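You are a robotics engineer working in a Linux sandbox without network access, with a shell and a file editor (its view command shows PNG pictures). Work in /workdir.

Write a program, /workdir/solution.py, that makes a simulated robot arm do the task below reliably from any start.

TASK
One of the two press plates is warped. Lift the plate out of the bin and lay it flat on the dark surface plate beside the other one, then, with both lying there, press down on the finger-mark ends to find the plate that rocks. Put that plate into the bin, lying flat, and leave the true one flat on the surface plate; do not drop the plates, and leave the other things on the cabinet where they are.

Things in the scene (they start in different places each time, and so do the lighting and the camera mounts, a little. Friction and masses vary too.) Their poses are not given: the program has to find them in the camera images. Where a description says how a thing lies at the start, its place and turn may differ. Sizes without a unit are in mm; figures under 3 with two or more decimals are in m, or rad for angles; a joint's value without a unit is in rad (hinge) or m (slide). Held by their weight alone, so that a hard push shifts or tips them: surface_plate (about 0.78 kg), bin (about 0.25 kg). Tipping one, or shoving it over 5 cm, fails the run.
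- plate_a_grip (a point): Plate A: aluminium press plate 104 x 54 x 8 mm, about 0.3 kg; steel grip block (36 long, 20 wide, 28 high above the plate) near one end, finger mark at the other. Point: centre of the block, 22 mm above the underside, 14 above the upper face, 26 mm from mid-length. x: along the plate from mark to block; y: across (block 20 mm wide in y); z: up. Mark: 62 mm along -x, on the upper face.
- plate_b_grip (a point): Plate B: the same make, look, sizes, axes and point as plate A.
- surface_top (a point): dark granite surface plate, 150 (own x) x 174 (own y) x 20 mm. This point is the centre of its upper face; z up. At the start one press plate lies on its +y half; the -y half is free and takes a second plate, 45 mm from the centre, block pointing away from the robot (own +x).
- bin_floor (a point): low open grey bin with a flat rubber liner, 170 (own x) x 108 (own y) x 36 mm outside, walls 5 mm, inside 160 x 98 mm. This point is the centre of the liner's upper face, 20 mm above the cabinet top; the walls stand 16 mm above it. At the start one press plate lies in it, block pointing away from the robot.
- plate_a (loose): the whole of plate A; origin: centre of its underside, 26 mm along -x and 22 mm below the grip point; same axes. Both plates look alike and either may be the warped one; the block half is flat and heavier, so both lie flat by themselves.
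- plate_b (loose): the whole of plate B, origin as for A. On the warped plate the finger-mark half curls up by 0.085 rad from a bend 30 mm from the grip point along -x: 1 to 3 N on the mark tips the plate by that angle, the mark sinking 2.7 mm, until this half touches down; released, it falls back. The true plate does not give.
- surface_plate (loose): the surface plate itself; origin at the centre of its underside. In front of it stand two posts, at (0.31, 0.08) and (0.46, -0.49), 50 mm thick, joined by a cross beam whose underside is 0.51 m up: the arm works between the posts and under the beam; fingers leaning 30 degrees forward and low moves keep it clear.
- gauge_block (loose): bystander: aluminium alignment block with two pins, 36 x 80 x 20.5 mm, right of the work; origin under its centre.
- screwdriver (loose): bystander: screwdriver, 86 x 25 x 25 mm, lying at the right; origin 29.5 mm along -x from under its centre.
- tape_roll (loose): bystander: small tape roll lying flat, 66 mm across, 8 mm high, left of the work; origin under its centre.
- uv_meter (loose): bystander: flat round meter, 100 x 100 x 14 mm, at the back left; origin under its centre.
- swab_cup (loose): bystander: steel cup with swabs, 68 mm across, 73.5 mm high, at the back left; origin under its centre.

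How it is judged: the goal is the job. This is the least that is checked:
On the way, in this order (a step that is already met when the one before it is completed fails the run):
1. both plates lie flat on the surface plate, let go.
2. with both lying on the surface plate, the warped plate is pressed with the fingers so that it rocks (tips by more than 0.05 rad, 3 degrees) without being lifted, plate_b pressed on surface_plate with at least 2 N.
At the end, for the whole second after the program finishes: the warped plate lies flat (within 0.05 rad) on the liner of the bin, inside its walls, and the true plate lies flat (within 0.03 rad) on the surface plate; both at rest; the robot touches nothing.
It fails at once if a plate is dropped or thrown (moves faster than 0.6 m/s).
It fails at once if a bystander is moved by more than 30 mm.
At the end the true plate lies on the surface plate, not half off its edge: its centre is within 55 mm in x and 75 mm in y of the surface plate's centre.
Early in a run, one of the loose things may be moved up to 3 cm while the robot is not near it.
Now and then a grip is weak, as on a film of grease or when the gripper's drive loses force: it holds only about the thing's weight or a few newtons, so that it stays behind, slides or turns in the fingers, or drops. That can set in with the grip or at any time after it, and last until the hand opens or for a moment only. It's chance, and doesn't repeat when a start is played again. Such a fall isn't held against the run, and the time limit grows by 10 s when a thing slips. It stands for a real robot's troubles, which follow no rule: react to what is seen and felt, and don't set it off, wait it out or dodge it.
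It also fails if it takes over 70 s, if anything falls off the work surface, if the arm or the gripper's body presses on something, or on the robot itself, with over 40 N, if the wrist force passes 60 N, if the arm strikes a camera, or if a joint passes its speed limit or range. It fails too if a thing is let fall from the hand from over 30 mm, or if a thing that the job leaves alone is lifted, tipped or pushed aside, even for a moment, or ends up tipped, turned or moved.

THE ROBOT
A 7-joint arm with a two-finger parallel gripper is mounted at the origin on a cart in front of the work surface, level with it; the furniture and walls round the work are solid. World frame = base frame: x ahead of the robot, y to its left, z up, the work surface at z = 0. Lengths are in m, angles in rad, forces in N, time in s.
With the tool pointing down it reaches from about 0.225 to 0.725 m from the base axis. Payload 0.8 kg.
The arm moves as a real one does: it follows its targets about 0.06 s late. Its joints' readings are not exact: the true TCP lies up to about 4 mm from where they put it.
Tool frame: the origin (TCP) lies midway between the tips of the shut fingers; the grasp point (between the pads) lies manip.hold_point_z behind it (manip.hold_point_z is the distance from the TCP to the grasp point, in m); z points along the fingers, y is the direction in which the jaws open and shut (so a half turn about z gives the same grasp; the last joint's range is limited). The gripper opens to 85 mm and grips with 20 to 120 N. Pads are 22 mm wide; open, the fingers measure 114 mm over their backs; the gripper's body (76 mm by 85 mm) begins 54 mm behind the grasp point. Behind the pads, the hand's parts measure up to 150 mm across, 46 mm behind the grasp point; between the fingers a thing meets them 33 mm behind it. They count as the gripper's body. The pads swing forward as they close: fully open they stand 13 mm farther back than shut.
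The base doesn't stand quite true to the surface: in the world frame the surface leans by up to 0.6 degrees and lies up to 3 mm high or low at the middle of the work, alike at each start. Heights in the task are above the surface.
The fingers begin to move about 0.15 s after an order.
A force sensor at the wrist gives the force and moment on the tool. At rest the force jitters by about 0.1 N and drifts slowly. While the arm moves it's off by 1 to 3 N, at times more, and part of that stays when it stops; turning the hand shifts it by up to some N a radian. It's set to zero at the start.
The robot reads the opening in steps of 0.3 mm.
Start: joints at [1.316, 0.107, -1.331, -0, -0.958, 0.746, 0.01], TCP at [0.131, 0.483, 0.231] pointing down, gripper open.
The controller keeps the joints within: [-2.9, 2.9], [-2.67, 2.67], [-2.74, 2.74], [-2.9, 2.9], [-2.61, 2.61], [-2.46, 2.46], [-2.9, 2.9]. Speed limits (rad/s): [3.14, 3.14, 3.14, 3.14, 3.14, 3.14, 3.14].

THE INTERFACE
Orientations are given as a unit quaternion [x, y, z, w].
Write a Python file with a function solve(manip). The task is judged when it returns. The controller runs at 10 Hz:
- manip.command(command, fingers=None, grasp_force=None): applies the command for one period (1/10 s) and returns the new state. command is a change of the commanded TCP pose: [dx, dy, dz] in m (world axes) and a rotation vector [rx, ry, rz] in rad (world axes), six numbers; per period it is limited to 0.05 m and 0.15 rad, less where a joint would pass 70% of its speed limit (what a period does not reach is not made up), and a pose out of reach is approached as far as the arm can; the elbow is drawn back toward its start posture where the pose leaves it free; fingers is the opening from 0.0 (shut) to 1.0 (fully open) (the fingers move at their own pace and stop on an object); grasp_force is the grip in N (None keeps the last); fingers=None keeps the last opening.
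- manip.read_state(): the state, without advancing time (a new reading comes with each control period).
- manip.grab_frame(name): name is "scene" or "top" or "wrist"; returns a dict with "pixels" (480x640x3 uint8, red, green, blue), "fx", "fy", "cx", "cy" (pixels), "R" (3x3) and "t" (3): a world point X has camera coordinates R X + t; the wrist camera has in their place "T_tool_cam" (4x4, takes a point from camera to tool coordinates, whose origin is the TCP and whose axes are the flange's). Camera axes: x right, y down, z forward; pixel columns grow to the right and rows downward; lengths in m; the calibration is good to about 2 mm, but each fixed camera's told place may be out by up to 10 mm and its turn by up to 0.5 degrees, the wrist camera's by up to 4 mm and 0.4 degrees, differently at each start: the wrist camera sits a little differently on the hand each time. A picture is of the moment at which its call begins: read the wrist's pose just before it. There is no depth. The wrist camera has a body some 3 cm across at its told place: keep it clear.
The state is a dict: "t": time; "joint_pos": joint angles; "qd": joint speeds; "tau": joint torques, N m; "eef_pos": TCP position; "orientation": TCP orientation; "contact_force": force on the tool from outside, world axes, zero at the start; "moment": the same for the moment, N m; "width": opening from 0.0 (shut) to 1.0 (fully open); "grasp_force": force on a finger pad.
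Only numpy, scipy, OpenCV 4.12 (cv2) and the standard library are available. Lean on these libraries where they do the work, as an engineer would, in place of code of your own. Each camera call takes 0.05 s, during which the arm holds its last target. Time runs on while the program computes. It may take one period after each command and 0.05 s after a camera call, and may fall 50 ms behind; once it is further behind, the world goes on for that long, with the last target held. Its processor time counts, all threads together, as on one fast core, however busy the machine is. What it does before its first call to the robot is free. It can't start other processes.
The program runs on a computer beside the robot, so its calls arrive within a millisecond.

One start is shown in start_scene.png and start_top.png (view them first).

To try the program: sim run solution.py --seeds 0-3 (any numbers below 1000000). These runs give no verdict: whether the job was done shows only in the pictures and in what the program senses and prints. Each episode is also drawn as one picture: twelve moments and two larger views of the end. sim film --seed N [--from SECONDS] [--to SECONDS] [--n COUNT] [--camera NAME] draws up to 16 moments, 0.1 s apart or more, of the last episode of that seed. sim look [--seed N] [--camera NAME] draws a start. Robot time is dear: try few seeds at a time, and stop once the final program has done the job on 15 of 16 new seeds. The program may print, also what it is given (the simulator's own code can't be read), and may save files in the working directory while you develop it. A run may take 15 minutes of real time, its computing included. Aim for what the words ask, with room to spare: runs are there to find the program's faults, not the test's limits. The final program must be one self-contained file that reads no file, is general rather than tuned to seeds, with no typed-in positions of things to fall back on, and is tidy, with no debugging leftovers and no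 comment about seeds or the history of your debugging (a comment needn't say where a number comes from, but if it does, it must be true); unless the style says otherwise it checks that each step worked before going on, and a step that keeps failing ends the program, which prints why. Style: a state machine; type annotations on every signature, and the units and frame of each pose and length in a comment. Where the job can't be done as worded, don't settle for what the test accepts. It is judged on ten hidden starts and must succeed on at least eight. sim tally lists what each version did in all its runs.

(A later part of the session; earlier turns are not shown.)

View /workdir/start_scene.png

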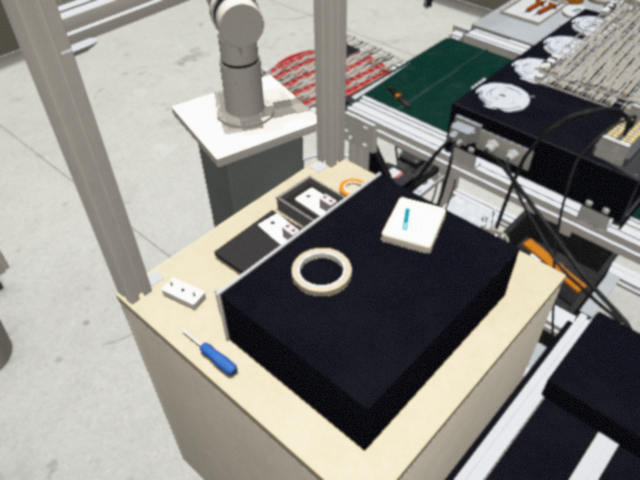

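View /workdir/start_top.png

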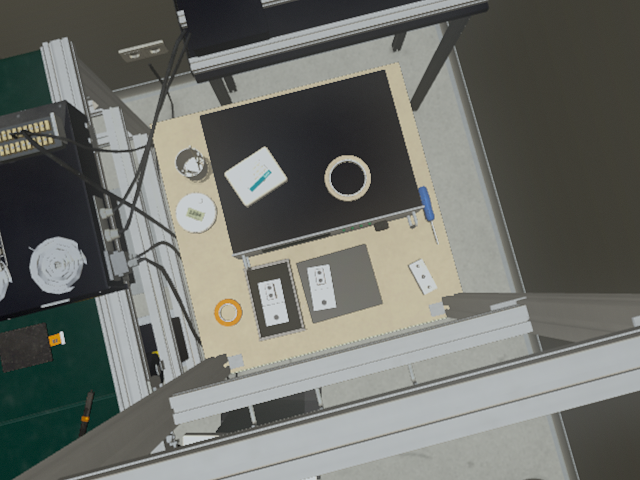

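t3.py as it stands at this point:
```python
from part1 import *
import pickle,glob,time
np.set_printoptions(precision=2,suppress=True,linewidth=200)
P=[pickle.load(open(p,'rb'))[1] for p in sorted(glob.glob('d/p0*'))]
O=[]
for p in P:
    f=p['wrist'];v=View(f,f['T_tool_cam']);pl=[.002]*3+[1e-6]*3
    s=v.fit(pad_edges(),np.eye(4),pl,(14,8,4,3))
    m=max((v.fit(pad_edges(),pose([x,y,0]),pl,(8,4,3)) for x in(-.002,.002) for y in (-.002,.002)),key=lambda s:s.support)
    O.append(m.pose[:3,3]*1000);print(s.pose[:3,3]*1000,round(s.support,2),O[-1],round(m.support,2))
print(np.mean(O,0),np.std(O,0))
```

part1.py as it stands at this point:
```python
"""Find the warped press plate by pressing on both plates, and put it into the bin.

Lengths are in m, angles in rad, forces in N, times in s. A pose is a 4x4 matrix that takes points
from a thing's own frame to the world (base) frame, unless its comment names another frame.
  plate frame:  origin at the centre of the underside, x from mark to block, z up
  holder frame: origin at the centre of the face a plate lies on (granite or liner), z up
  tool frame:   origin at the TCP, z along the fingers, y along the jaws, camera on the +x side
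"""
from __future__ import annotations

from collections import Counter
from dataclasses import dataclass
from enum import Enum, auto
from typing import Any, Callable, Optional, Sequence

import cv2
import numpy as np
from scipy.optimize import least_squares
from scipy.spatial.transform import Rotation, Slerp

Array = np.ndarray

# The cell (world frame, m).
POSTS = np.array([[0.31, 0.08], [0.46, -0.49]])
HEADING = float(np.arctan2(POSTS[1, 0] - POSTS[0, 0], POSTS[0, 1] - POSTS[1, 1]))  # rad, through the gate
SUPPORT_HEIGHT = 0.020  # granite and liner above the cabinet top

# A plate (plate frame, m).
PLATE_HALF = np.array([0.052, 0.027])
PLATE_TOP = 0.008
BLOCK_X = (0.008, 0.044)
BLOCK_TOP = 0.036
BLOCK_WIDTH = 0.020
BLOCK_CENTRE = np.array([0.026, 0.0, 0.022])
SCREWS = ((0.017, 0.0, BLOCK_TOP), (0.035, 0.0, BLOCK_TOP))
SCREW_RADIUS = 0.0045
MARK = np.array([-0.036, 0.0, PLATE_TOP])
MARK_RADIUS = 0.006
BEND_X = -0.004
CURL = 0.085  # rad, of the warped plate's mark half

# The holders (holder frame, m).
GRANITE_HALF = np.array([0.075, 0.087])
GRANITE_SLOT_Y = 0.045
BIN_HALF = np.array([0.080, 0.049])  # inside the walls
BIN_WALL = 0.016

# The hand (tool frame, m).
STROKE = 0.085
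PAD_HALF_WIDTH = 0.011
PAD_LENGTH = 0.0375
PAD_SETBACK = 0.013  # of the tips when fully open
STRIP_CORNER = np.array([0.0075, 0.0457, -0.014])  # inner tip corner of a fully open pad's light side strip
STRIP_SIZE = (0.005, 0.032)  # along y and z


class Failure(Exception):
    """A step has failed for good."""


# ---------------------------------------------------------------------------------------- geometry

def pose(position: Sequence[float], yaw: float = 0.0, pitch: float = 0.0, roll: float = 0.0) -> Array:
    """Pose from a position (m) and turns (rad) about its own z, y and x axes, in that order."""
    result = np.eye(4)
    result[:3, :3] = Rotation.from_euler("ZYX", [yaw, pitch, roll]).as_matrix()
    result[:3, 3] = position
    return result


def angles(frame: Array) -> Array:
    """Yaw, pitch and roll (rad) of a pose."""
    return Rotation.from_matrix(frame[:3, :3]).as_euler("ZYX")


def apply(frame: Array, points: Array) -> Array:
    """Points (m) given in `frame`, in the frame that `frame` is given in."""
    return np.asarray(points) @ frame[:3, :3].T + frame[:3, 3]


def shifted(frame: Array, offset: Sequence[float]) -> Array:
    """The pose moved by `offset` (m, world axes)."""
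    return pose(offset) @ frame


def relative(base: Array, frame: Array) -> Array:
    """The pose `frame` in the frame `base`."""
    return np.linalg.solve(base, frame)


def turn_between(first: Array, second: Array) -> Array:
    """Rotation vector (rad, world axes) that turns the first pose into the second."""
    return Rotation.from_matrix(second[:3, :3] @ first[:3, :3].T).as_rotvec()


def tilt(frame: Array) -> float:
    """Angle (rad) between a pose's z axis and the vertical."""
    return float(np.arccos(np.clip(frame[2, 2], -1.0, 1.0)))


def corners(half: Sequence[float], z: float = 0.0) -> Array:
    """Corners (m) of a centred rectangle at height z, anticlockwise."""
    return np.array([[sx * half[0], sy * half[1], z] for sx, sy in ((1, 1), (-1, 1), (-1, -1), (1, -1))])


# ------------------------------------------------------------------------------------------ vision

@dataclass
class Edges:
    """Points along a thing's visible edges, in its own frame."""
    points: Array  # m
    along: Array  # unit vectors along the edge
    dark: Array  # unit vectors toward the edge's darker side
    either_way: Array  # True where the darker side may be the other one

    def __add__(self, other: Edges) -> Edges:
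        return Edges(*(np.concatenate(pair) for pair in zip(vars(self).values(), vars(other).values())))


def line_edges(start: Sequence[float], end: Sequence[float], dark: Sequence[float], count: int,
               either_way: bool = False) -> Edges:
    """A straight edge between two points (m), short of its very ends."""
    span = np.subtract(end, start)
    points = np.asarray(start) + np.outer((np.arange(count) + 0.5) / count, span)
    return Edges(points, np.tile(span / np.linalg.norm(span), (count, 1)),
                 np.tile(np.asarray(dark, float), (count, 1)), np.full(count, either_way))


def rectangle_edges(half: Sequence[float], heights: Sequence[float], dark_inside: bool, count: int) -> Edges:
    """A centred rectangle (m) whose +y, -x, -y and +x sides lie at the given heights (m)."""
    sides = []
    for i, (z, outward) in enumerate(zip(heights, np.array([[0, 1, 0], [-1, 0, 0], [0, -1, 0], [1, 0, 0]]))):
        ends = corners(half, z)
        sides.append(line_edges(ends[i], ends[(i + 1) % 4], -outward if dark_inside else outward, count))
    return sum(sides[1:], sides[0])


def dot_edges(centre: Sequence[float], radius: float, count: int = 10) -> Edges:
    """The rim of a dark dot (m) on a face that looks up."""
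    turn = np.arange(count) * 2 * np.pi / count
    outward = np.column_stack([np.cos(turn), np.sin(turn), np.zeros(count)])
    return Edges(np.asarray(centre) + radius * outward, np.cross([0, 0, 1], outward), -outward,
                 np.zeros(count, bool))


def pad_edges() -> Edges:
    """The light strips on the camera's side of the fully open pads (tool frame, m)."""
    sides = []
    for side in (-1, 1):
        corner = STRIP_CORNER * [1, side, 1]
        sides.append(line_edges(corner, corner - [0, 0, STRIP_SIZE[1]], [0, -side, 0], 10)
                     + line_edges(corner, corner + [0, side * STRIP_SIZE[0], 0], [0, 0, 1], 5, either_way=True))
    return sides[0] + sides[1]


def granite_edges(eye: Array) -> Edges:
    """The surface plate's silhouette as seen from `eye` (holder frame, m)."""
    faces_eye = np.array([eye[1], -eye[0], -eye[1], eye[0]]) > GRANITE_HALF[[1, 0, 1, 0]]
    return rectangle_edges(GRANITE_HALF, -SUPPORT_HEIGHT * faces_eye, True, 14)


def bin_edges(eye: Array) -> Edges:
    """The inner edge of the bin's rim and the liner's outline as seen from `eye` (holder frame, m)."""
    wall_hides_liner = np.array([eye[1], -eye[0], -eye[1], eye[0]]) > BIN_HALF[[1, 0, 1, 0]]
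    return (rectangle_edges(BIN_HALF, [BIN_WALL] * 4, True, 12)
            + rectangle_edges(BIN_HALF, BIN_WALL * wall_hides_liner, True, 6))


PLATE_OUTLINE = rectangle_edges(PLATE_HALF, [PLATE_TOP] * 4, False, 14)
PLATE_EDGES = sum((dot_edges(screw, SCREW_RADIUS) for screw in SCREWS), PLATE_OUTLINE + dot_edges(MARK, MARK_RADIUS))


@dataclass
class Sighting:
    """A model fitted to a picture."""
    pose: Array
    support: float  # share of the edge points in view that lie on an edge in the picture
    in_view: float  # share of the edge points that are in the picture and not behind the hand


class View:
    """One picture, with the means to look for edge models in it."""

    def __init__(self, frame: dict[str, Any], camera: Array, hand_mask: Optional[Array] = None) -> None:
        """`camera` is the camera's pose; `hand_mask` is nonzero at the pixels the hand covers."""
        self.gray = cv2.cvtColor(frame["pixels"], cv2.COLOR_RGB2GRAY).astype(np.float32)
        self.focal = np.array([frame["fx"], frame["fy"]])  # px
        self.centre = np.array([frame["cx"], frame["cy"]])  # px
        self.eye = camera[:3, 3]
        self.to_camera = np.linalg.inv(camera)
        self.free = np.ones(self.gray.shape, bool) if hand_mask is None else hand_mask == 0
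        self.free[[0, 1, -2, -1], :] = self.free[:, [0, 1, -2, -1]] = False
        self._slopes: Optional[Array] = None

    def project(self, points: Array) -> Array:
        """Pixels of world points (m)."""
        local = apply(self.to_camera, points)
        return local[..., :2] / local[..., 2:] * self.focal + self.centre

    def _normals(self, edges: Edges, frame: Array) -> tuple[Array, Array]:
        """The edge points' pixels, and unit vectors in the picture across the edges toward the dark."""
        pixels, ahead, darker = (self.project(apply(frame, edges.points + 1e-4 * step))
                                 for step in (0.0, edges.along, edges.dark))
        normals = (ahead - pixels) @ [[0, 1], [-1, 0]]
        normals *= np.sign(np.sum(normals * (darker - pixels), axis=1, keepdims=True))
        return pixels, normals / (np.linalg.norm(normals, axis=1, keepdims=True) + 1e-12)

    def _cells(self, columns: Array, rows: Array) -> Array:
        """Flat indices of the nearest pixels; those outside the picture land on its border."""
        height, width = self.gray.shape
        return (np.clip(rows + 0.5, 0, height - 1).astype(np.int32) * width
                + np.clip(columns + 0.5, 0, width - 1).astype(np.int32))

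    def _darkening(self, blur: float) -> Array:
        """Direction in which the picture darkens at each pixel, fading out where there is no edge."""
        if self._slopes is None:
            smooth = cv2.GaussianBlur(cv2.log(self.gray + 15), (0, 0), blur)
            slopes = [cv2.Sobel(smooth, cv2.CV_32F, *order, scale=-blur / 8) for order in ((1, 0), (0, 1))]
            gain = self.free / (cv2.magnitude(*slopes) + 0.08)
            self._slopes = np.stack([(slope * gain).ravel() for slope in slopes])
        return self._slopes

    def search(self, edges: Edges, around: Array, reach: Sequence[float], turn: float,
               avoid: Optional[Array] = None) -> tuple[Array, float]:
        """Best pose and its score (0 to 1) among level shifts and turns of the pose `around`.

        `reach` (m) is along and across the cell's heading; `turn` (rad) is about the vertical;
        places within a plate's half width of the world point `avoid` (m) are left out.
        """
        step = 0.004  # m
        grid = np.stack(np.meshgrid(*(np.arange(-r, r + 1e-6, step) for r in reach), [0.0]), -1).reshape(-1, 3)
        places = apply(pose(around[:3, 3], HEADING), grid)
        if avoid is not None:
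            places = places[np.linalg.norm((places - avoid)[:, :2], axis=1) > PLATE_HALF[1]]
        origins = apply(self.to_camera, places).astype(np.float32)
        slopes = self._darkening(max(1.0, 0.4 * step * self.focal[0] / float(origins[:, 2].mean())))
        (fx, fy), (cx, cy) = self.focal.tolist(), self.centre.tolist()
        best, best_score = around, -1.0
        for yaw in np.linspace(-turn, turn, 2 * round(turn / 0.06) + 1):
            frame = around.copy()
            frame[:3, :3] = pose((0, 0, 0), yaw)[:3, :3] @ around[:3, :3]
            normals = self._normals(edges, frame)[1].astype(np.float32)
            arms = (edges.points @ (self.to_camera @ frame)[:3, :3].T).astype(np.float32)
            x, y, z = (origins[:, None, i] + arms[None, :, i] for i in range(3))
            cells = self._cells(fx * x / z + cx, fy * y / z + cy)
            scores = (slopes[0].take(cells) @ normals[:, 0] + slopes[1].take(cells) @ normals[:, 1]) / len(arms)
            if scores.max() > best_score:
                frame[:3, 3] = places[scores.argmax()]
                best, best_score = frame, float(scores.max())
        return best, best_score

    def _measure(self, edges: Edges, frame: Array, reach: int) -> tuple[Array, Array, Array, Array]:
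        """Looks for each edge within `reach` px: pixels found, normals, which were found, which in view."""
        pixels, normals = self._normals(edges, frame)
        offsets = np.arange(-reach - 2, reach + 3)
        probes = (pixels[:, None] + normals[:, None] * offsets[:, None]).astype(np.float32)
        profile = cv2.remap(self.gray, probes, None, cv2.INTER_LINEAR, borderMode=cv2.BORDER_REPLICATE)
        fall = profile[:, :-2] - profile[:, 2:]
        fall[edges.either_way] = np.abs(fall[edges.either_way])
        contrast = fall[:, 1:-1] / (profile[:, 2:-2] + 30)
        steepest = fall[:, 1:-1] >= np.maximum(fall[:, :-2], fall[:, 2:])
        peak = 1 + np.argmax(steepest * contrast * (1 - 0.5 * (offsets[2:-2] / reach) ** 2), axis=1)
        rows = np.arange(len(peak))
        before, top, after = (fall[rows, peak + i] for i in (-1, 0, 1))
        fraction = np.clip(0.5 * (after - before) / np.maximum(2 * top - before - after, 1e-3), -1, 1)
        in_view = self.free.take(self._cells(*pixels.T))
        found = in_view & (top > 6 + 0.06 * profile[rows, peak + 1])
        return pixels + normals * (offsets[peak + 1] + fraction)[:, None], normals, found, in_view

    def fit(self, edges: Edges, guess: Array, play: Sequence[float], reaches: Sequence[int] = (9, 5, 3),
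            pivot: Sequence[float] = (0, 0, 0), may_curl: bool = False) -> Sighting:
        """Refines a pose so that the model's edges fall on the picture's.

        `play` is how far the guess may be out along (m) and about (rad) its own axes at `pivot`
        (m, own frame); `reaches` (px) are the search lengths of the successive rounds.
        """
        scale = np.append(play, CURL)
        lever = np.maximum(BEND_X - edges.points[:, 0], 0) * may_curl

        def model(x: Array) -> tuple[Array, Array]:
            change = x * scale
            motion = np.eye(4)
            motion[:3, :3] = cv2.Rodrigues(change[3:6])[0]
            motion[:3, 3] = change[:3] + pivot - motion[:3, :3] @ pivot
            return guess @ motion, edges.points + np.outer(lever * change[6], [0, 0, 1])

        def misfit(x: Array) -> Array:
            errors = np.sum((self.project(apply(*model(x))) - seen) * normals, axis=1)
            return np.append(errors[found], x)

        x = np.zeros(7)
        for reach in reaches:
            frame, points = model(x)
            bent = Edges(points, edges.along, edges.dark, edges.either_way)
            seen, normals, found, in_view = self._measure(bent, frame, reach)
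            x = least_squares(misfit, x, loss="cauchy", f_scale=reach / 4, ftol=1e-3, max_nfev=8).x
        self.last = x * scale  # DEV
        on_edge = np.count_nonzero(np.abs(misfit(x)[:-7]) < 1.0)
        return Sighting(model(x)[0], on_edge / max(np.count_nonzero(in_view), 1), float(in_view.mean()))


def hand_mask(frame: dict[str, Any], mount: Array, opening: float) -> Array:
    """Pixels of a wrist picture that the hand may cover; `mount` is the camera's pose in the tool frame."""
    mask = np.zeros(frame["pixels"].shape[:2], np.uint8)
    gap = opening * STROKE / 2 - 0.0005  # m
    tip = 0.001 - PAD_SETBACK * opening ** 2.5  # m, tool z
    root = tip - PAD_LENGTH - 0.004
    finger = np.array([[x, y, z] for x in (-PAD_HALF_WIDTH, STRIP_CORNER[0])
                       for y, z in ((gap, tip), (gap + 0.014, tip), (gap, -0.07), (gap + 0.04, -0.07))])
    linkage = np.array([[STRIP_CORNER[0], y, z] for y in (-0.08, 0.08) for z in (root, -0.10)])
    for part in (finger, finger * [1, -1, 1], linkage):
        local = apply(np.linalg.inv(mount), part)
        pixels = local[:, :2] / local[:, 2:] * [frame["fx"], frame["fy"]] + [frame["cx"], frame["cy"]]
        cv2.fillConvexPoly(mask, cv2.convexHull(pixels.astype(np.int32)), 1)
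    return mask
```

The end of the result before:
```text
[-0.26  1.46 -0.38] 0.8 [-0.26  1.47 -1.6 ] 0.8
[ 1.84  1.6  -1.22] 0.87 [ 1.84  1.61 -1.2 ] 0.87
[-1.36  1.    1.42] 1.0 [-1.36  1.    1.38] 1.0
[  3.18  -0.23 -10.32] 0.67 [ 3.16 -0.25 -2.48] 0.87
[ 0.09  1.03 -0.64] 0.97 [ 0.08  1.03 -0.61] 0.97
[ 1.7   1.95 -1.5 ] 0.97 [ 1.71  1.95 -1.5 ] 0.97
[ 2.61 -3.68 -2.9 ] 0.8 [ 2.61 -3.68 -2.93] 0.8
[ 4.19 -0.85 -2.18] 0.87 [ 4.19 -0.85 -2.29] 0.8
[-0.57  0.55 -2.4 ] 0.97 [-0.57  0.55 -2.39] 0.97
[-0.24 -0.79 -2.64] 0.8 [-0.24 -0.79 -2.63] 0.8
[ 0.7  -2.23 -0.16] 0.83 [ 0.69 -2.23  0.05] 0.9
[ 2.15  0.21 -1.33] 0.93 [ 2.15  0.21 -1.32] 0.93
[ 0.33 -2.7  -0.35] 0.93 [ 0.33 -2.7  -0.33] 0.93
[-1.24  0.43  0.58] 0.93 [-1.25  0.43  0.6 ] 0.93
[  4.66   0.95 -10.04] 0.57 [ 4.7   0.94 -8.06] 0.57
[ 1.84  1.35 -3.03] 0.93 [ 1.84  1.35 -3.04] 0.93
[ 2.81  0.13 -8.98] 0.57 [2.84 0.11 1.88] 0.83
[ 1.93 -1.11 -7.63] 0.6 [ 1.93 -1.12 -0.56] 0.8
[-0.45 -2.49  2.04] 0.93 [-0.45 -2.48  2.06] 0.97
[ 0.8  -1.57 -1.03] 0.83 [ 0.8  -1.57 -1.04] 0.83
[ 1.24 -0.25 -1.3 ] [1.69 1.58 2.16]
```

```bash
cd /workdir; python3 - <<'E'
s=open('part1.py').read()
a=s.index("def pad_edges");b=s.index("def granite_edges")
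s=s[:a]+s[b:]
s=s.replace("[0.0075, 0.0457, -0.014]","[0.0085, 0.0457, -0.0148]")
s+='''

def mount_error(frame: dict[str, Any]) -> Array:
    """Where the fully open pads appear in a wrist picture, less where they are (tool frame, m)."""
    view = View(frame, frame["T_tool_cam"])
    flanks, tips = [], []
    for side in (-1, 1):
        corner = STRIP_CORNER * [1, side, 1]
        flanks.append(line_edges(corner, corner - [0, 0, STRIP_SIZE[1]], [0, -side, 0], 10))
        tips.append(line_edges(corner, corner + [0, side * STRIP_SIZE[0], 0], [0, 0, 1], 5, either_way=True))
    both_flanks = flanks[0] + flanks[1]
    across = view.fit(both_flanks, np.eye(4), (0.003, 0.003, 0, 0, 0, 0), (16, 8)).pose
    return view.fit(both_flanks + tips[0] + tips[1], across, (0.003, 0.003, 0.003, 0, 0, 0), (7, 3)).pose[:3, 3]
'''
open('part1.py','w').write(s)
E
cat > t3.py <<'E'
from part1 import *
import pickle,glob,time
np.set_printoptions(precision=2,suppress=True,linewidth=200)
O=np.array([mount_error(pickle.load(open(p,'rb'))[1]['wrist'])*1000 for p in sorted(glob.glob('d/p0*'))])
print(O.T,np.mean(O,0),np.std(O,0))
E
python3 t3.py
cat > part2.py <<'E'


def find_plate(view: View, expected: Array, other: Array, reach: float) -> Optional[Array]:
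    """Pose of the plate within `reach` (m) of the level pose `expected`, however it leans; not `other`."""
    def refine(guess: Array, lean: float) -> Sighting:
        return view.fit(PLATE_EDGES, guess, (0.01, 0.01, 0.01, lean, lean, 0.1), may_curl=True)

    def worth(sighting: Sighting) -> float:
        return sighting.support * (sighting.in_view > 0.55)

    rough = view.search(PLATE_OUTLINE, expected, (reach, reach), 0.42, other[:3, 3])[0]
    best = refine(rough, 0.1)
    if worth(best) < 0.8:
        for pitch, roll in product((0.0, -0.22, 0.22), (0.0, -0.25, 0.25, -0.5, 0.5)):
            leaning = shifted(rough, (0, 0, 0.008)) @ pose((0, 0, 0), 0.0, pitch, roll)
            guess = view.search(PLATE_EDGES, leaning, (0.02, 0.02), 0.18, other[:3, 3])[0]
            best = max(best, refine(guess, 0.2), key=worth)
            if worth(best) > 0.85:
                break
    dev("find", best, view, PLATE_EDGES)  # DEV
    if worth(best) < 0.6:
        return None
    if tilt(best.pose) > FLAT:
        return best.pose
    return refine(pose(best.pose[:3, 3], angles(best.pose)[0]), 0.0).pose


# ------------------------------------------------------------------------------------------ motion

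def hand_for(plate: Array, grip: Array) -> Array:
    """Hand pose that has a plate at `plate`, when `grip` is the plate's pose in the hand frame.

    The block's centre is put in its place; the turn is limited to keep the wrist off posts and beam.
    """
    ideal = plate @ np.linalg.inv(grip)
    yaw, pitch, roll = angles(relative(GATE, ideal))
    room = np.array(WRIST_LANE) - relative(GATE, ideal)[1, 3]  # m, for the wrist to the right and left
    back, up = WRIST_REACH * np.sin(LEAN), WRIST_REACH * np.cos(LEAN)
    yaw = np.clip(np.clip(yaw, -0.5, 0.5), -room[1] / back, -room[0] / back)
    room += yaw * back
    roll = np.clip(np.clip(roll, -0.3, 0.3), -room[1] / up, -room[0] / up)
    hand = pose((0, 0, 0), HEADING + yaw, np.clip(pitch, -0.25, 0.0), roll)
    return shifted(hand, apply(plate, BLOCK_CENTRE) - apply(hand @ grip, BLOCK_CENTRE))


def backed_off(hand: Array, distance: float) -> Array:
    """The hand pose drawn back along the fingers by `distance` (m)."""
    return hand @ pose(-distance * TOOL_IN_HAND[:3, 2])


class Arm:
    """Moves the hand and takes wrist pictures."""

    def __init__(self, manip: Any) -> None:
        self.manip = manip
        self.state = manip.read_state()
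        self.aim = self.hand  # the commanded hand pose, as far as it is known
        self.opening = 1.0
        self.mount_error = np.zeros(3)  # m, tool frame

    @property
    def hand(self) -> Array:
        """The hand's measured pose."""
        tool = pose(self.state["eef_pos"])
        tool[:3, :3] = Rotation.from_quat(self.state["orientation"]).as_matrix()
        return tool @ TOOL_IN_HAND.T

    @property
    def force(self) -> Array:
        """Force on the hand (N, world axes), with the sensor's drift."""
        return np.asarray(self.state["contact_force"])

    @property
    def gap(self) -> float:
        """Distance between the pads (m)."""
        return self.state["width"] * STROKE

    def step(self, target: Array) -> None:
        """One control period toward the hand pose `target`."""
        change = np.append(target[:3, 3] - self.aim[:3, 3], turn_between(self.aim, target))
        self.state = self.manip.command(change, fingers=self.opening, grasp_force=GRIP_FORCE)
        self.aim = target

    def wait(self, periods: int) -> None:
        for _ in range(periods):
            self.step(self.aim)

    def set_fingers(self, opening: float) -> None:
        """Moves the fingers (0 shut, 1 open) and waits until they have stopped."""
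        self.opening = opening
        self.wait(3)
        for _ in range(10):
            before = self.gap
            self.wait(1)
            if abs(self.gap - before) < 0.0007:
                return

    def move(self, waypoints: Sequence[Array], speed: float, force_limit: float = BUMP_FORCE,
             interrupt: Callable[[], bool] = lambda: False) -> bool:
        """Follows hand poses at `speed` (m/s); False if stopped by a force (N) or by `interrupt`."""
        route = np.array([self.aim, *waypoints])
        periods = [max(np.linalg.norm(b[:3, 3] - a[:3, 3]) / speed,
                       np.linalg.norm(turn_between(a, b)) / TURN_SPEED, 1e-4) / PERIOD
                   for a, b in zip(route, route[1:])]
        knots = np.append(0.0, np.cumsum(periods))
        ticks = np.linspace(0.0, knots[-1], int(np.ceil(knots[-1])) + 1)
        ticks = np.convolve(np.pad(ticks, (1, 2), mode="edge"), np.ones(3) / 3, "valid").clip(0, knots[-1])
        turns = Slerp(knots, Rotation.from_matrix(route[:, :3, :3]))(ticks).as_matrix()
        free_force = self.force
        for tick, turn in zip(ticks, turns):
            target = pose([np.interp(tick, knots, route[:, axis, 3]) for axis in range(3)])
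            target[:3, :3] = turn
            self.step(target)
            if np.linalg.norm(self.force - free_force) > force_limit:
                self.step(self.hand)
                return False
            if interrupt():
                return False
        return True

    def settle(self, tolerance: float = 0.0015) -> None:
        """Waits until the hand rests within `tolerance` (m) of its aim, working off an error that stays."""
        goal, free_force = self.aim, self.force
        for count in range(10):
            before = self.hand
            self.step(goal)
            error = self.hand[:3, 3] - goal[:3, 3]
            resting = np.linalg.norm(self.hand[:3, 3] - before[:3, 3]) < 0.0007
            touching = np.linalg.norm(self.force - free_force) > TOUCH_FORCE
            if touching or (resting and np.linalg.norm(error) < tolerance):
                return
            if resting and count >= 4 and count % 2 == 0:
                self.aim = self.hand

    def push_down(self, depth: float, force: float) -> bool:
        """Creeps down until the hand meets `force` (N); False if it has not within `depth` (m)."""
        free_force = self.force[2]
        floor = self.aim[2, 3] - depth
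        while self.force[2] - free_force < force:
            if self.aim[2, 3] < floor:
                return False
            self.step(shifted(self.aim, (0, 0, -CREEP_SPEED * PERIOD)))
        return True

    def view(self) -> View:
        """A wrist picture, placed in the world frame."""
        self.state = self.manip.read_state()
        frame = self.manip.grab_frame("wrist")
        mount = shifted(frame["T_tool_cam"], -self.mount_error)
        return View(frame, self.hand @ TOOL_IN_HAND @ mount, hand_mask(frame, mount, self.state["width"]))


# -------------------------------------------------------------------------------------------- task

class State(Enum):
    SURVEY = auto()
    ENTER = auto()
    INSPECT = auto()
    DECIDE = auto()
    LOOK = auto()
    GRASP = auto()
    LIFT = auto()
    CARRY = auto()
    SET_DOWN = auto()
    RELEASE = auto()
    PRESS = auto()
    DONE = auto()


@dataclass
class Holder:
    """The surface plate or the bin."""
    name: str
    edges: Callable[[Array], Edges]
    leeway: tuple[float, float]  # m, holder frame: how far off centre a plate's centre may lie
    pose: Array

    def holds(self, plate: Array) -> bool:
        """Whether a plate at that pose lies flat on it."""
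        offset = np.abs(relative(self.pose, plate)[:3, 3])
        return tilt(plate) < FLAT and bool(np.all(offset < (*self.leeway, 0.006)))

    def search(self, view: View, around: Array) -> tuple[Array, float]:
        """Its likeliest pose near `around`, and the score of the match."""
        edges = self.edges(apply(np.linalg.inv(around), view.eye))
        return view.search(edges, around, (SEARCH_REACH, SEARCH_REACH), 0.3)

    def update(self, view: View) -> bool:
        """Takes its pose from the picture, if it is seen well there."""
        rough = self.search(view, self.pose)[0]
        edges = self.edges(apply(np.linalg.inv(rough), view.eye))
        sighting = view.fit(edges, rough, (0.01, 0.01, 0.002, 0, 0, 0.1))
        dev(self.name, sighting, view, edges)  # DEV
        seen = sighting.support > 0.5 and sighting.in_view > 0.4
        if seen:
            self.pose = shifted(sighting.pose, (0, 0, self.pose[2, 3] - sighting.pose[2, 3]))
        return seen


class Job:
    """The state machine: each state is the method of the same name, and returns the next state."""

    def __init__(self, manip: Any) -> None:
        self.manip = manip
        self.arm = Arm(manip)
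        self.granite = Holder("surface plate", granite_edges, (0.028, 0.068), np.eye(4))
        self.bin = Holder("bin", bin_edges, (0.030, 0.024), np.eye(4))
        self.plates: list[Array] = []  # poses: first the plate found on the granite, then the one in the bin
        self.active = 1  # index of the plate being dealt with
        self.unchecked: set[int] = set()  # plates that may have moved since they were last seen
        self.rocks: dict[int, bool] = {}  # outcome of each plate's press test
        self.warped: Optional[int] = None
        self.grip = NOMINAL_GRIP  # the held plate's pose in the hand frame
        self.slipped = False  # whether the held plate has moved in the fingers
        self.destination = np.eye(4)  # pose at which to lay the held plate down
        self.tries: Counter[str] = Counter()

    def run(self) -> None:
        state = State.SURVEY
        while state is not State.DONE:
            dev(state.name, self)  # DEV
            state = getattr(self, state.name.lower())()

    def attempt(self, what: str, limit: int) -> int:
        """Counts a try and returns how many went before it; gives up after `limit` of them."""
        if self.tries[what] >= limit:
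            raise Failure(f"could not {what} in {limit} tries")
        self.tries[what] += 1
        return self.tries[what] - 1

    @property
    def other(self) -> Array:
        """Pose of the plate that is not being dealt with."""
        return self.plates[1 - self.active]

    @property
    def level(self) -> float:
        """World height (m) of the faces the plates lie on."""
        return max(self.granite.pose[2, 3], self.bin.pose[2, 3])

    def home(self, index: int) -> Holder:
        """Where a plate belongs at this stage of the job."""
        return self.bin if index == self.warped else self.granite

    def travel(self, waypoints: Sequence[Array], speed: float, force_limit: float = BUMP_FORCE) -> None:
        """A move through free space."""
        if not self.arm.move(waypoints, speed, force_limit):
            raise Failure("the hand met something in free space")

    # Seeing the plates.

    def lookout(self, plate: Array) -> Array:
        """Hand pose from which all of a plate at that pose shows ahead of the fingertips."""
        ahead, aside = relative(GATE, plate)[:2, 3]
        spot = GATE @ pose((ahead - LOOKOUT_BACK, np.clip(aside, *LOOKOUT_LANE), 0))
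        return shifted(spot, (0, 0, self.level + LOOKOUT_HEIGHT))

    def locate(self, index: int) -> View:
        """Goes to look at a plate and updates its pose; tries other viewpoints if it is not seen well."""
        self.arm.opening = READY_OPENING
        for count, offset in enumerate(((0, 0, 0), (-0.02, 0.02, 0), (-0.02, -0.02, 0), (-0.04, 0, 0.01))):
            last = self.plates[index]
            expected = pose((*last[:2, 3], self.level), np.clip(angles(last)[0], HEADING - 0.3, HEADING + 0.3))
            self.travel([self.lookout(expected @ pose(offset[:2] + (0,))) @ pose((0, 0, offset[2]))], FAST)
            self.arm.settle(0.004)
            view = self.arm.view()
            found = find_plate(view, expected, self.plates[1 - index], SEARCH_REACH * (1 + count / 2))
            if found is not None:
                self.plates[index] = found
                self.unchecked.discard(index)
                return view
        raise Failure("a plate is not to be seen")

    def track_grip(self) -> bool:
        """Updates the held plate's pose in the hand from a picture; False if the plate is gone."""
        view = self.arm.view()
        hand = self.arm.hand

        def refine(drop: float, pitch: float) -> Sighting:
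            turned = pose(BLOCK_CENTRE - [0, 0, drop], 0.0, pitch) @ pose(-BLOCK_CENTRE)
            play = (0.004, 0.001, 0.004, 0.01, 0.08, 0.01)
            return view.fit(PLATE_EDGES, hand @ self.grip @ turned, play, (7, 3), BLOCK_CENTRE)

        best = refine(0.0, 0.0)
        if best.support < 0.65:
            best = max((refine(*start) for start in product((0.0, 0.006, 0.012), (0.15, 0.0, -0.2, -0.4, -0.6))),
                       key=lambda sighting: sighting.support)
        dev("grip", best, view, PLATE_EDGES, relative(hand, best.pose))  # DEV
        if best.support < 0.5:
            return False
        seen = relative(hand, best.pose)
        if np.abs(apply(seen, SCREWS) - apply(self.grip, SCREWS)).max() > SLIP:
            self.grip, self.slipped = seen, True
        self.plates[self.active] = hand @ self.grip
        return True

    def pads_on_block(self) -> bool:
        return abs(self.arm.gap - BLOCK_WIDTH) < 0.004

    def holding(self) -> bool:
        return self.pads_on_block() and self.track_grip()

    # Planning.

    def free_slot(self) -> Array:
        """Pose for the active plate on the half of the surface plate that the other plate leaves free."""
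        other = relative(self.granite.pose, self.other)
        if abs(other[1, 3]) > GRANITE_HALF[1]:
            side = np.copysign(1.0, relative(self.granite.pose, self.plates[self.active])[1, 3])
            return self.granite.pose @ pose((0, side * GRANITE_SLOT_Y, 0))
        side = -np.copysign(1.0, other[1, 3])
        clear_of_other = np.max(side * apply(other, corners(PLATE_HALF))[:, 1]) + PLATE_HALF[1] + 0.012
        return self.granite.pose @ pose((0, side * np.clip(clear_of_other, GRANITE_SLOT_Y, 0.06), 0))

    def hand_above(self, plate: Array, floor: float) -> Array:
        """Hand pose that has the held plate over `plate`, its lowest corner at the height `floor` (m)."""
        hand = hand_for(plate, self.grip)
        return shifted(hand, (0, 0, floor - apply(hand @ self.grip, corners(PLATE_HALF))[:, 2].min()))

    def carry_route(self) -> list[Array]:
        """Hand poses that take the held plate low to its destination, round the other plate's block."""
        start, end = (relative(GATE, plate)[:3, 3] for plate in (self.arm.aim @ self.grip, self.destination))
        block = apply(relative(GATE, self.other), corners(BLOCK_HALF) + BLOCK_CENTRE)
        lane = np.array([block[:, 1].min() - PASSING[1], block[:, 1].max() + PASSING[1]])  # m, gate y
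        route = [self.destination]
        if min(start[1], end[1]) < block[:, 1].mean() < max(start[1], end[1]):
            ahead = min(block[:, 0].min() - PASSING[0], end[0])
            lane = np.clip(lane, *sorted((start[1], end[1])))[::1 if start[1] < end[1] else -1]
            route = [GATE @ pose((ahead, aside, 0)) for aside in lane] + route
        return [self.hand_above(plate, self.level + CARRY_HEIGHT) for plate in route]

    # The states.

    def survey(self) -> State:
        """Finds both plates, the surface plate and the bin roughly, with the top camera."""
        self.attempt("find the plates, the surface plate and the bin from above", 3)
        frame = self.manip.grab_frame("top")
        to_camera = pose(frame["t"])
        to_camera[:3, :3] = frame["R"]
        view = View(frame, np.linalg.inv(to_camera))
        middle, reach = GATE @ pose((0.13, -GATE_WIDTH / 2, SUPPORT_HEIGHT)), (0.1, GATE_WIDTH / 2 - 0.04)
        first = view.search(PLATE_OUTLINE, middle, reach, 0.48)[0]
        second, plate_score = view.search(PLATE_OUTLINE, middle, reach, 0.48, first[:3, 3])
        readings = [(plates, self.granite.search(view, plates[0] @ pose((0, -GRANITE_SLOT_Y, 0))),
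                     self.bin.search(view, plates[1])) for plates in ([first, second], [second, first])]
        self.plates, (self.granite.pose, granite_score), (self.bin.pose, bin_score) = max(
            readings, key=lambda reading: reading[1][1] + reading[2][1])
        return State.ENTER if min(plate_score, granite_score, bin_score) > 0.35 else State.SURVEY

    def enter(self) -> State:
        """Swings the tucked arm past the post and reaches in; calibrates the wrist camera on the way."""
        start, middle = (np.arctan2(point[1], point[0]) for point in (self.arm.aim[:2, 3], POSTS.mean(axis=0)))
        swing = [pose((0, 0, height), bearing) @ pose((TUCK_RADIUS, 0, 0), 0.0, LEAN)
                 for bearing, height in zip(np.linspace(start, middle, 9), np.linspace(*TUCK_HEIGHTS, 9))]
        errors = []
        for leg in (swing[:1], swing[1:], [self.lookout(self.plates[0])]):
            errors.append(mount_error(self.manip.grab_frame("wrist")))
            self.travel(leg, TRANSIT, TRANSIT_FORCE)
        self.arm.wait(2)
        errors.append(mount_error(self.manip.grab_frame("wrist")))
        dev("mount", np.array(errors) * 1000)  # DEV
        self.arm.mount_error = np.clip(np.median(errors, axis=0), -0.006, 0.006)
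        return State.INSPECT

    def inspect(self) -> State:
        """Measures each plate and the holder under it with the wrist camera."""
        for index, holder in enumerate((self.granite, self.bin)):
            while True:
                self.attempt(f"see the {holder.name}", 3)
                view = self.locate(index)
                holder.pose[2, 3] = self.plates[index][2, 3]
                if holder.update(view):
                    break
        return State.DECIDE

    def decide(self) -> State:
        """Picks what is to be done next from what is known of the plates."""
        for index in (self.active, 1 - self.active):
            if index in self.unchecked:
                self.active = index
                return State.LOOK
            if not self.home(index).holds(self.plates[index]):
                self.active = index
                return State.GRASP
        if self.warped is not None:
            return State.DONE
        for index in (self.active, 1 - self.active):
            if index not in self.rocks:
                self.active = index
                return State.PRESS
        if self.rocks[0] == self.rocks[1]:
            self.rocks.clear()
            self.unchecked = {0, 1}
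        else:
            self.warped = self.active = int(self.rocks[1])
            self.unchecked = {self.warped}
            print(f"The plate that came from the {(self.granite, self.bin)[self.warped].name} is the warped one.")
        return State.DECIDE

    def look(self) -> State:
        """Measures the active plate anew, and the holder it is on."""
        view = self.locate(self.active)
        place = self.plates[self.active][:3, 3]
        min(self.granite, self.bin, key=lambda holder: np.linalg.norm(holder.pose[:3, 3] - place)).update(view)
        return State.DECIDE

    def grasp(self) -> State:
        """Closes the pads on the active plate's block."""
        self.attempt(f"get a plate to the {self.home(self.active).name}", 5)
        plate = self.plates[self.active]
        hand = hand_for(plate, NOMINAL_GRIP)
        tips = apply(relative(plate, hand) @ TOOL_IN_HAND, corners((PAD_HALF_WIDTH, PLATE_HALF[1])))
        hand = shifted(hand, plate[:3, 2] * (PLATE_TOP + TIP_CLEARANCE - tips[:, 2].min()))
        self.slipped = False
        self.travel([backed_off(hand, APPROACH)], FAST)
        self.arm.settle(0.003)
        if not self.arm.move([hand], SLOW, TOUCH_FORCE):
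            return State.RELEASE
        self.arm.settle()
        self.arm.set_fingers(0.0)
        # The jaws centre and square the block; its place along them and its pitch stay as they were.
        before = relative(self.arm.hand, plate)
        self.grip = pose(apply(before, BLOCK_CENTRE) * [1, 0, 1], 0.0, angles(before)[1]) @ pose(-BLOCK_CENTRE)
        return State.LIFT if self.holding() else State.RELEASE

    def lift(self) -> State:
        """Lifts the plate clear of the bin's walls; puts it back if it does not follow the hand."""
        self.slipped = False
        source = self.plates[self.active]
        flat = tilt(source) < FLAT
        level = pose(source[:3, 3], angles(source)[0])
        rise = [] if flat else [shifted(self.arm.aim, (0, 0, 0.012))]
        lifted = self.arm.move(rise + [self.hand_above(level, self.level + CARRY_HEIGHT)], SLOW)
        self.arm.settle(0.003)
        if not self.holding():
            return State.RELEASE
        if not lifted or (self.slipped and flat):
            self.destination = level
            return State.SET_DOWN
        self.destination = self.bin.pose if self.active == self.warped else self.free_slot()
        return State.CARRY

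    def carry(self) -> State:
        """Carries the plate to its destination, watching it; replans if it shifts in the fingers."""
        grip, periods = self.grip, count()

        def grip_changed() -> bool:
            seen = next(periods) % 3 != 2 or self.track_grip()
            return not (seen and self.pads_on_block() and self.grip is grip)

        route = self.carry_route()
        rise = shifted(self.arm.aim, (0, 0, route[0][2, 3] - self.arm.aim[2, 3]))
        arrived = self.arm.move([rise, *route], CARRY_SPEED, BUMP_FORCE, grip_changed)
        if not self.holding():
            return State.RELEASE
        if arrived or self.grip is grip:
            return State.SET_DOWN
        self.attempt("carry a plate without its shifting", 12)
        return State.CARRY

    def set_down(self) -> State:
        """Lowers the plate until its support bears it; one that hangs askew is pushed level."""
        here = self.arm.aim @ self.grip
        lowest = apply(here, corners(PLATE_HALF))[:, 2].min()
        above = max(lowest - self.destination[2, 3] - CREEP_GAP, 0.0)
        if self.arm.move([shifted(self.arm.aim, (0, 0, -above))], SLOW, TOUCH_FORCE):
            self.arm.wait(1)
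            askew = tilt(here) > 2 * FLAT
            depth = apply(self.arm.aim @ self.grip, BLOCK_CENTRE)[2] - BLOCK_CENTRE[2] - self.destination[2, 3]
            if not self.arm.push_down(depth + OVERSHOOT, LEVELLING_FORCE if askew else SEATING_FORCE):
                raise Failure("found no support under the plate")
        self.plates[self.active] = self.arm.hand @ self.grip
        return State.RELEASE

    def release(self) -> State:
        """Opens the fingers and draws the hand back; both plates then need checking."""
        self.arm.set_fingers(READY_OPENING)
        height = self.level + LOOKOUT_HEIGHT - self.arm.aim[2, 3]
        self.travel([backed_off(self.arm.aim, max(height / np.cos(LEAN) - 0.015, 0.0))], FAST, TRANSIT_FORCE)
        self.unchecked = {0, 1}
        return State.DECIDE

    def press(self) -> State:
        """Presses on the active plate's mark with shut fingers and measures how far the plate tips."""
        self.attempt("tell the plates apart by pressing", 6)
        plate = self.plates[self.active]
        lowest_edge = apply(TOOL_IN_HAND, [-PAD_HALF_WIDTH, 0, 0])
        hand = pose((0, 0, 0), angles(hand_for(plate, NOMINAL_GRIP))[0])
        ready = shifted(hand, apply(plate, MARK) - apply(hand, lowest_edge) + [0, 0, PRESS_GAP])
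        over = shifted(ready, (0, 0, self.level + BLOCK_TOP + 0.02 - ready[2, 3]))
        self.arm.opening = 0.0
        self.travel([over], FAST)
        self.travel([ready], SLOW)
        self.arm.settle()

        def sight() -> Sighting:
            view = self.arm.view()
            play = (0.003, 0.003, 0.003, 0.005, 0.1, 0.02)
            sighting = view.fit(PLATE_EDGES, plate, play, pivot=(BEND_X, 0, 0), may_curl=True)
            dev("press", sighting, view, PLATE_EDGES)  # DEV
            return sighting

        free = sight()
        pressed = self.arm.push_down(PRESS_GAP + OVERSHOOT, PRESS_FORCE)
        self.arm.wait(2)
        loaded = sight()
        self.travel([over], SLOW, TRANSIT_FORCE)
        if pressed and min(free.support, loaded.support) > 0.55:
            tipped = angles(free.pose)[1] - angles(loaded.pose)[1]
            print(f"Pressed, the plate from the {(self.granite, self.bin)[self.active].name} tips by {tipped:.3f} rad.")
            self.rocks[self.active] = bool(tipped > CURL / 2)
        else:
            self.unchecked.add(self.active)
        return State.DECIDE


def solve(manip: Any) -> None:
    try:
        Job(manip).run()
        print("Done: the warped plate lies in the bin and the true one on the surface plate.")
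    except Failure as failure:
        print(f"Stopped: {failure}.")
E
python3 - <<'E'
s=open('/workdir/part1.py').read()
s=s.replace("from typing import","from itertools import count, product\nfrom typing import")
s=s.replace('''camera on the +x side
"""''','''camera on the +x side
  hand frame:   origin at the TCP; level, x ahead and z up, when the fingers lean forward by LEAN
  gate frame:   origin at the foot of the left post, x away from the robot, y to the left, z up
"""''')
s=s.replace("BLOCK_X = (0.008, 0.044)\n","BLOCK_HALF = np.array([0.018, 0.010])\n")
s=s.replace("SUPPORT_HEIGHT = 0.020","GATE_WIDTH = float(np.linalg.norm(POSTS[1] - POSTS[0]))\nSUPPORT_HEIGHT = 0.020")
s=s.replace('''

class Failure(''','''LEAN = np.radians(30)  # rad, of the fingers forward from the vertical
WRIST_REACH = 0.314  # from the TCP back to the wrist joint

# Motion (m, rad, s).
PERIOD = 0.1
TRANSIT, FAST, CARRY_SPEED, SLOW, CREEP_SPEED = 0.3, 0.2, 0.14, 0.06, 0.008  # m/s
TURN_SPEED = 1.1  # rad/s
TUCK_RADIUS = 0.18  # of the TCP from the base axis while it passes the post
TUCK_HEIGHTS = (0.20, 0.16)  # of the TCP before and after that swing
WRIST_LANE = (0.105 - GATE_WIDTH, -0.105)  # gate y within which the wrist stays off the posts
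LOOKOUT_LANE = (0.13 - GATE_WIDTH, -0.13)  # gate y within which the open hand does
LOOKOUT_BACK, LOOKOUT_HEIGHT = 0.062, 0.070  # of the TCP from a plate's origin
READY_OPENING = 0.5  # share of the stroke
APPROACH = 0.035  # straight run along the fingers before a grasp
TIP_CLEARANCE = 0.003  # of the fingertips over the plate in a grasp
CARRY_HEIGHT = BIN_WALL + 0.009  # of a carried plate's underside over the holders
PASSING = (0.070, 0.042)  # from a carried plate's centre to the other's block, in gate x and y
CREEP_GAP = 0.005  # left under a plate when the creep begins
PRESS_GAP = 0.008  # left over a flat plate's mark when the creep begins
OVERSHOOT = 0.012  # how far past the expected contact a creep may go

# Forces (N).
GRIP_FORCE = 30.0
PRESS_FORCE, SEATING_FORCE, LEVELLING_FORCE = 6.0, 5.0, 16.0
TOUCH_FORCE, BUMP_FORCE, TRANSIT_FORCE = 8.0, 14.0, 25.0  # changes that stop a move

# Vision.
SEARCH_REACH = 0.052  # m, round the place where a thing is expected
FLAT = 0.05  # rad, largest tilt of a plate that counts as lying flat
SLIP = 0.003  # m, shift of the block in the hand that counts as a slip


class Failure(''')
s=s.replace('''

# ------------------------------------------------------------------------------------------ vision''','''

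GATE = pose((*POSTS[0], 0.0), HEADING)
TOOL_IN_HAND = pose((0, 0, 0), 0.0, -LEAN, np.pi)
NOMINAL_GRIP = pose((-0.024, 0.0, -0.0165))  # a plate's pose in the hand frame: pads on the block, near the mass centre


# ------------------------------------------------------------------------------------------ vision''')
p2=open('/workdir/part2.py').read().replace("for count in range(10)","for period in range(10)").replace("count >= 4 and count % 2","period >= 4 and period % 2").replace("for count, offset in","for retry, offset in").replace("1 + count / 2","1 + retry / 2")
open('/workdir/src.py','w').write(s+p2)
E
cat > harness.py <<'E'


# ---- development harness
import pickle, os
np.set_printoptions(precision=4, suppress=True, linewidth=200)
LOG = dict(states=[], ev=[], tops=[])
class Spy:
    def __init__(s, m): s.m = m; s.hold_point_z = m.hold_point_z; s.job = None; s.phase = ''; s.n = 0
    def read_state(s): return s.m.read_state()
    def grab_frame(s, n):
        f = s.m.grab_frame(n); s.last = f
        if n == 'top': LOG['tops'].append(f)
        return f
    def command(s, c, fingers=None, grasp_force=None):
        s.n += 1
        if 'inject' in globals(): c, fingers, grasp_force = inject(s, c, fingers, grasp_force)
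        st = s.m.command(c, fingers=fingers, grasp_force=grasp_force)
        LOG['states'].append(dict(st, phase=s.phase, aim=s.job.arm.aim[:3, 3] + c[:3])); return st
def dev(tag, *a):
    t = SPY.read_state()['t']
    if isinstance(a[0], Job): SPY.job = a[0]; SPY.phase = tag; SPY.n = 0; LOG['ev'].append((t, tag, a[0].active)); return
    if isinstance(a[0], Sighting):
        s, v, e = a[:3]
        LOG['ev'].append((t, tag, dict(pose=s.pose, support=s.support, in_view=s.in_view, last=v.last, frame=SPY.last, to_camera=v.to_camera, free=np.packbits(v.free),
            pts=v.project(apply(s.pose, e.points)), rel=a[3] if len(a) > 3 else None, grip=SPY.job.grip, hand=SPY.job.arm.hand)))
    else: LOG['ev'].append((t, tag, a[0]))
_solve = solve
def solve(manip):
    global SPY
    SPY = Spy(manip)
    try:
        _solve(SPY)
        LOG['end'] = [manip.grab_frame(n) for n in ('top', 'wrist')]
    finally:
        name = f"d/r_{abs(LOG['tops'][0]['t'][0])*1e6:.0f}.pkl"; print(name)
        pickle.dump(LOG, open(name, 'wb'))
E
cat > show.py <<'E'
import pickle,sys,cv2,numpy as np,kin
from part1 import angles
np.set_printoptions(precision=1,suppress=True,linewidth=220)
L=pickle.load(open(sys.argv[1],'rb'));ims=[];last=None
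for t,tag,d in L['ev']:
    if isinstance(d,dict):
        s=f"   {t:.2f} {tag:8.8} p={d['pose'][:3,3]*1000} ypr={angles(d['pose'])*1000} sup={d['support']:.2f} view={d['in_view']:.2f} curl={d['last'][6]:.3f}"
        if d['rel'] is not None: s+=f" rel={d['rel'][:3,3]*1000} {angles(d['rel'])*1000} grip={d['grip'][:3,3]*1000}"
        print(s)
        if last is not d['frame']: ims.append(d['frame']['pixels'].copy());cv2.putText(ims[-1],f'{t:.1f} {tag}',(5,25),0,.9,(255,255,0),2)
        last=d['frame']
        for p in d['pts']: cv2.circle(ims[-1],tuple(np.clip(p,-1e4,1e4).round().astype(int)),2,(255,0,0) if tag in('find','grip','press') else (0,255,0),-1)
    else: print(f'{t:.2f}',tag,str(d).replace('\n',''))
C=np.array([kin.clear(s['joint_pos']) for s in L['states']]);print('clear',C.min(0)*1000,[L['states'][i]['t'] for i in C.argmin(0)])
if len(sys.argv)>2:
    for s in L['states']:
        if float(sys.argv[2])<=s['t']<=float(sys.argv[3]): print(f"{s['t']:.2f} {s['phase']:8}",s['eef_pos']*1000,(s['eef_pos']-s['aim'])*1000,s['contact_force'],round(s['width']*85,1),round(s['grasp_force'],1))
if 'end' in L: ims+=[f['pixels'] for f in L['end']]
while len(ims)%6: ims.append(ims[0]*0)
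cv2.imwrite('d/a.png',cv2.resize(np.vstack([np.hstack(ims[i:i+6]) for i in range(0,len(ims),6)]),None,fx=.5,fy=.5,interpolation=cv2.INTER_AREA)[...,::-1])
E
cat src.py harness.py > dev.py; time sim run dev.py --seeds 0
```

```text
[[-1.26  0.84 -2.36  2.17 -0.91  0.7   1.61  3.19 -1.57 -1.24 -0.3   1.15 -0.66 -2.24  3.7   0.84  1.83  0.93 -1.45 -0.19]
 [ 1.46  1.6   1.   -0.25  1.03  1.96 -3.68 -0.85  0.55 -0.79 -2.23  0.22 -2.7   0.43  0.93  1.35  0.11 -1.11 -2.49 -1.57]
 [ 0.36 -0.44  2.23 -1.7   0.15 -0.73 -2.12 -1.48 -1.59 -1.84  0.59 -0.42  0.45  1.39  2.39 -2.24  2.79  0.2   2.83 -0.33]] [ 0.24 -0.25  0.02] [1.69 1.58 1.59]
seed 0: ran (38.16 s, 0.06 s of it while the program computed)
  peaks (forces smoothed over 0.04 s; joint_speed as a share of its limit): {'wrist_N': 9.09, 'joint_speed': 0.47}
  printed:
    Pressed, the plate from the surface plate tips by -0.001 rad.
    Pressed, the plate from the bin tips by 0.084 rad.
    The plate that came from the bin is the warped one.
    Done: the warped plate lies in the bin and the true one on the surface plate.
    d/r_129614.pkl
seed 0 drawn, picture: /workdir/pics/film_23_0.png
1 run

real	0m30.483s
user	0m0.022s
sys	0m0.007s
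```

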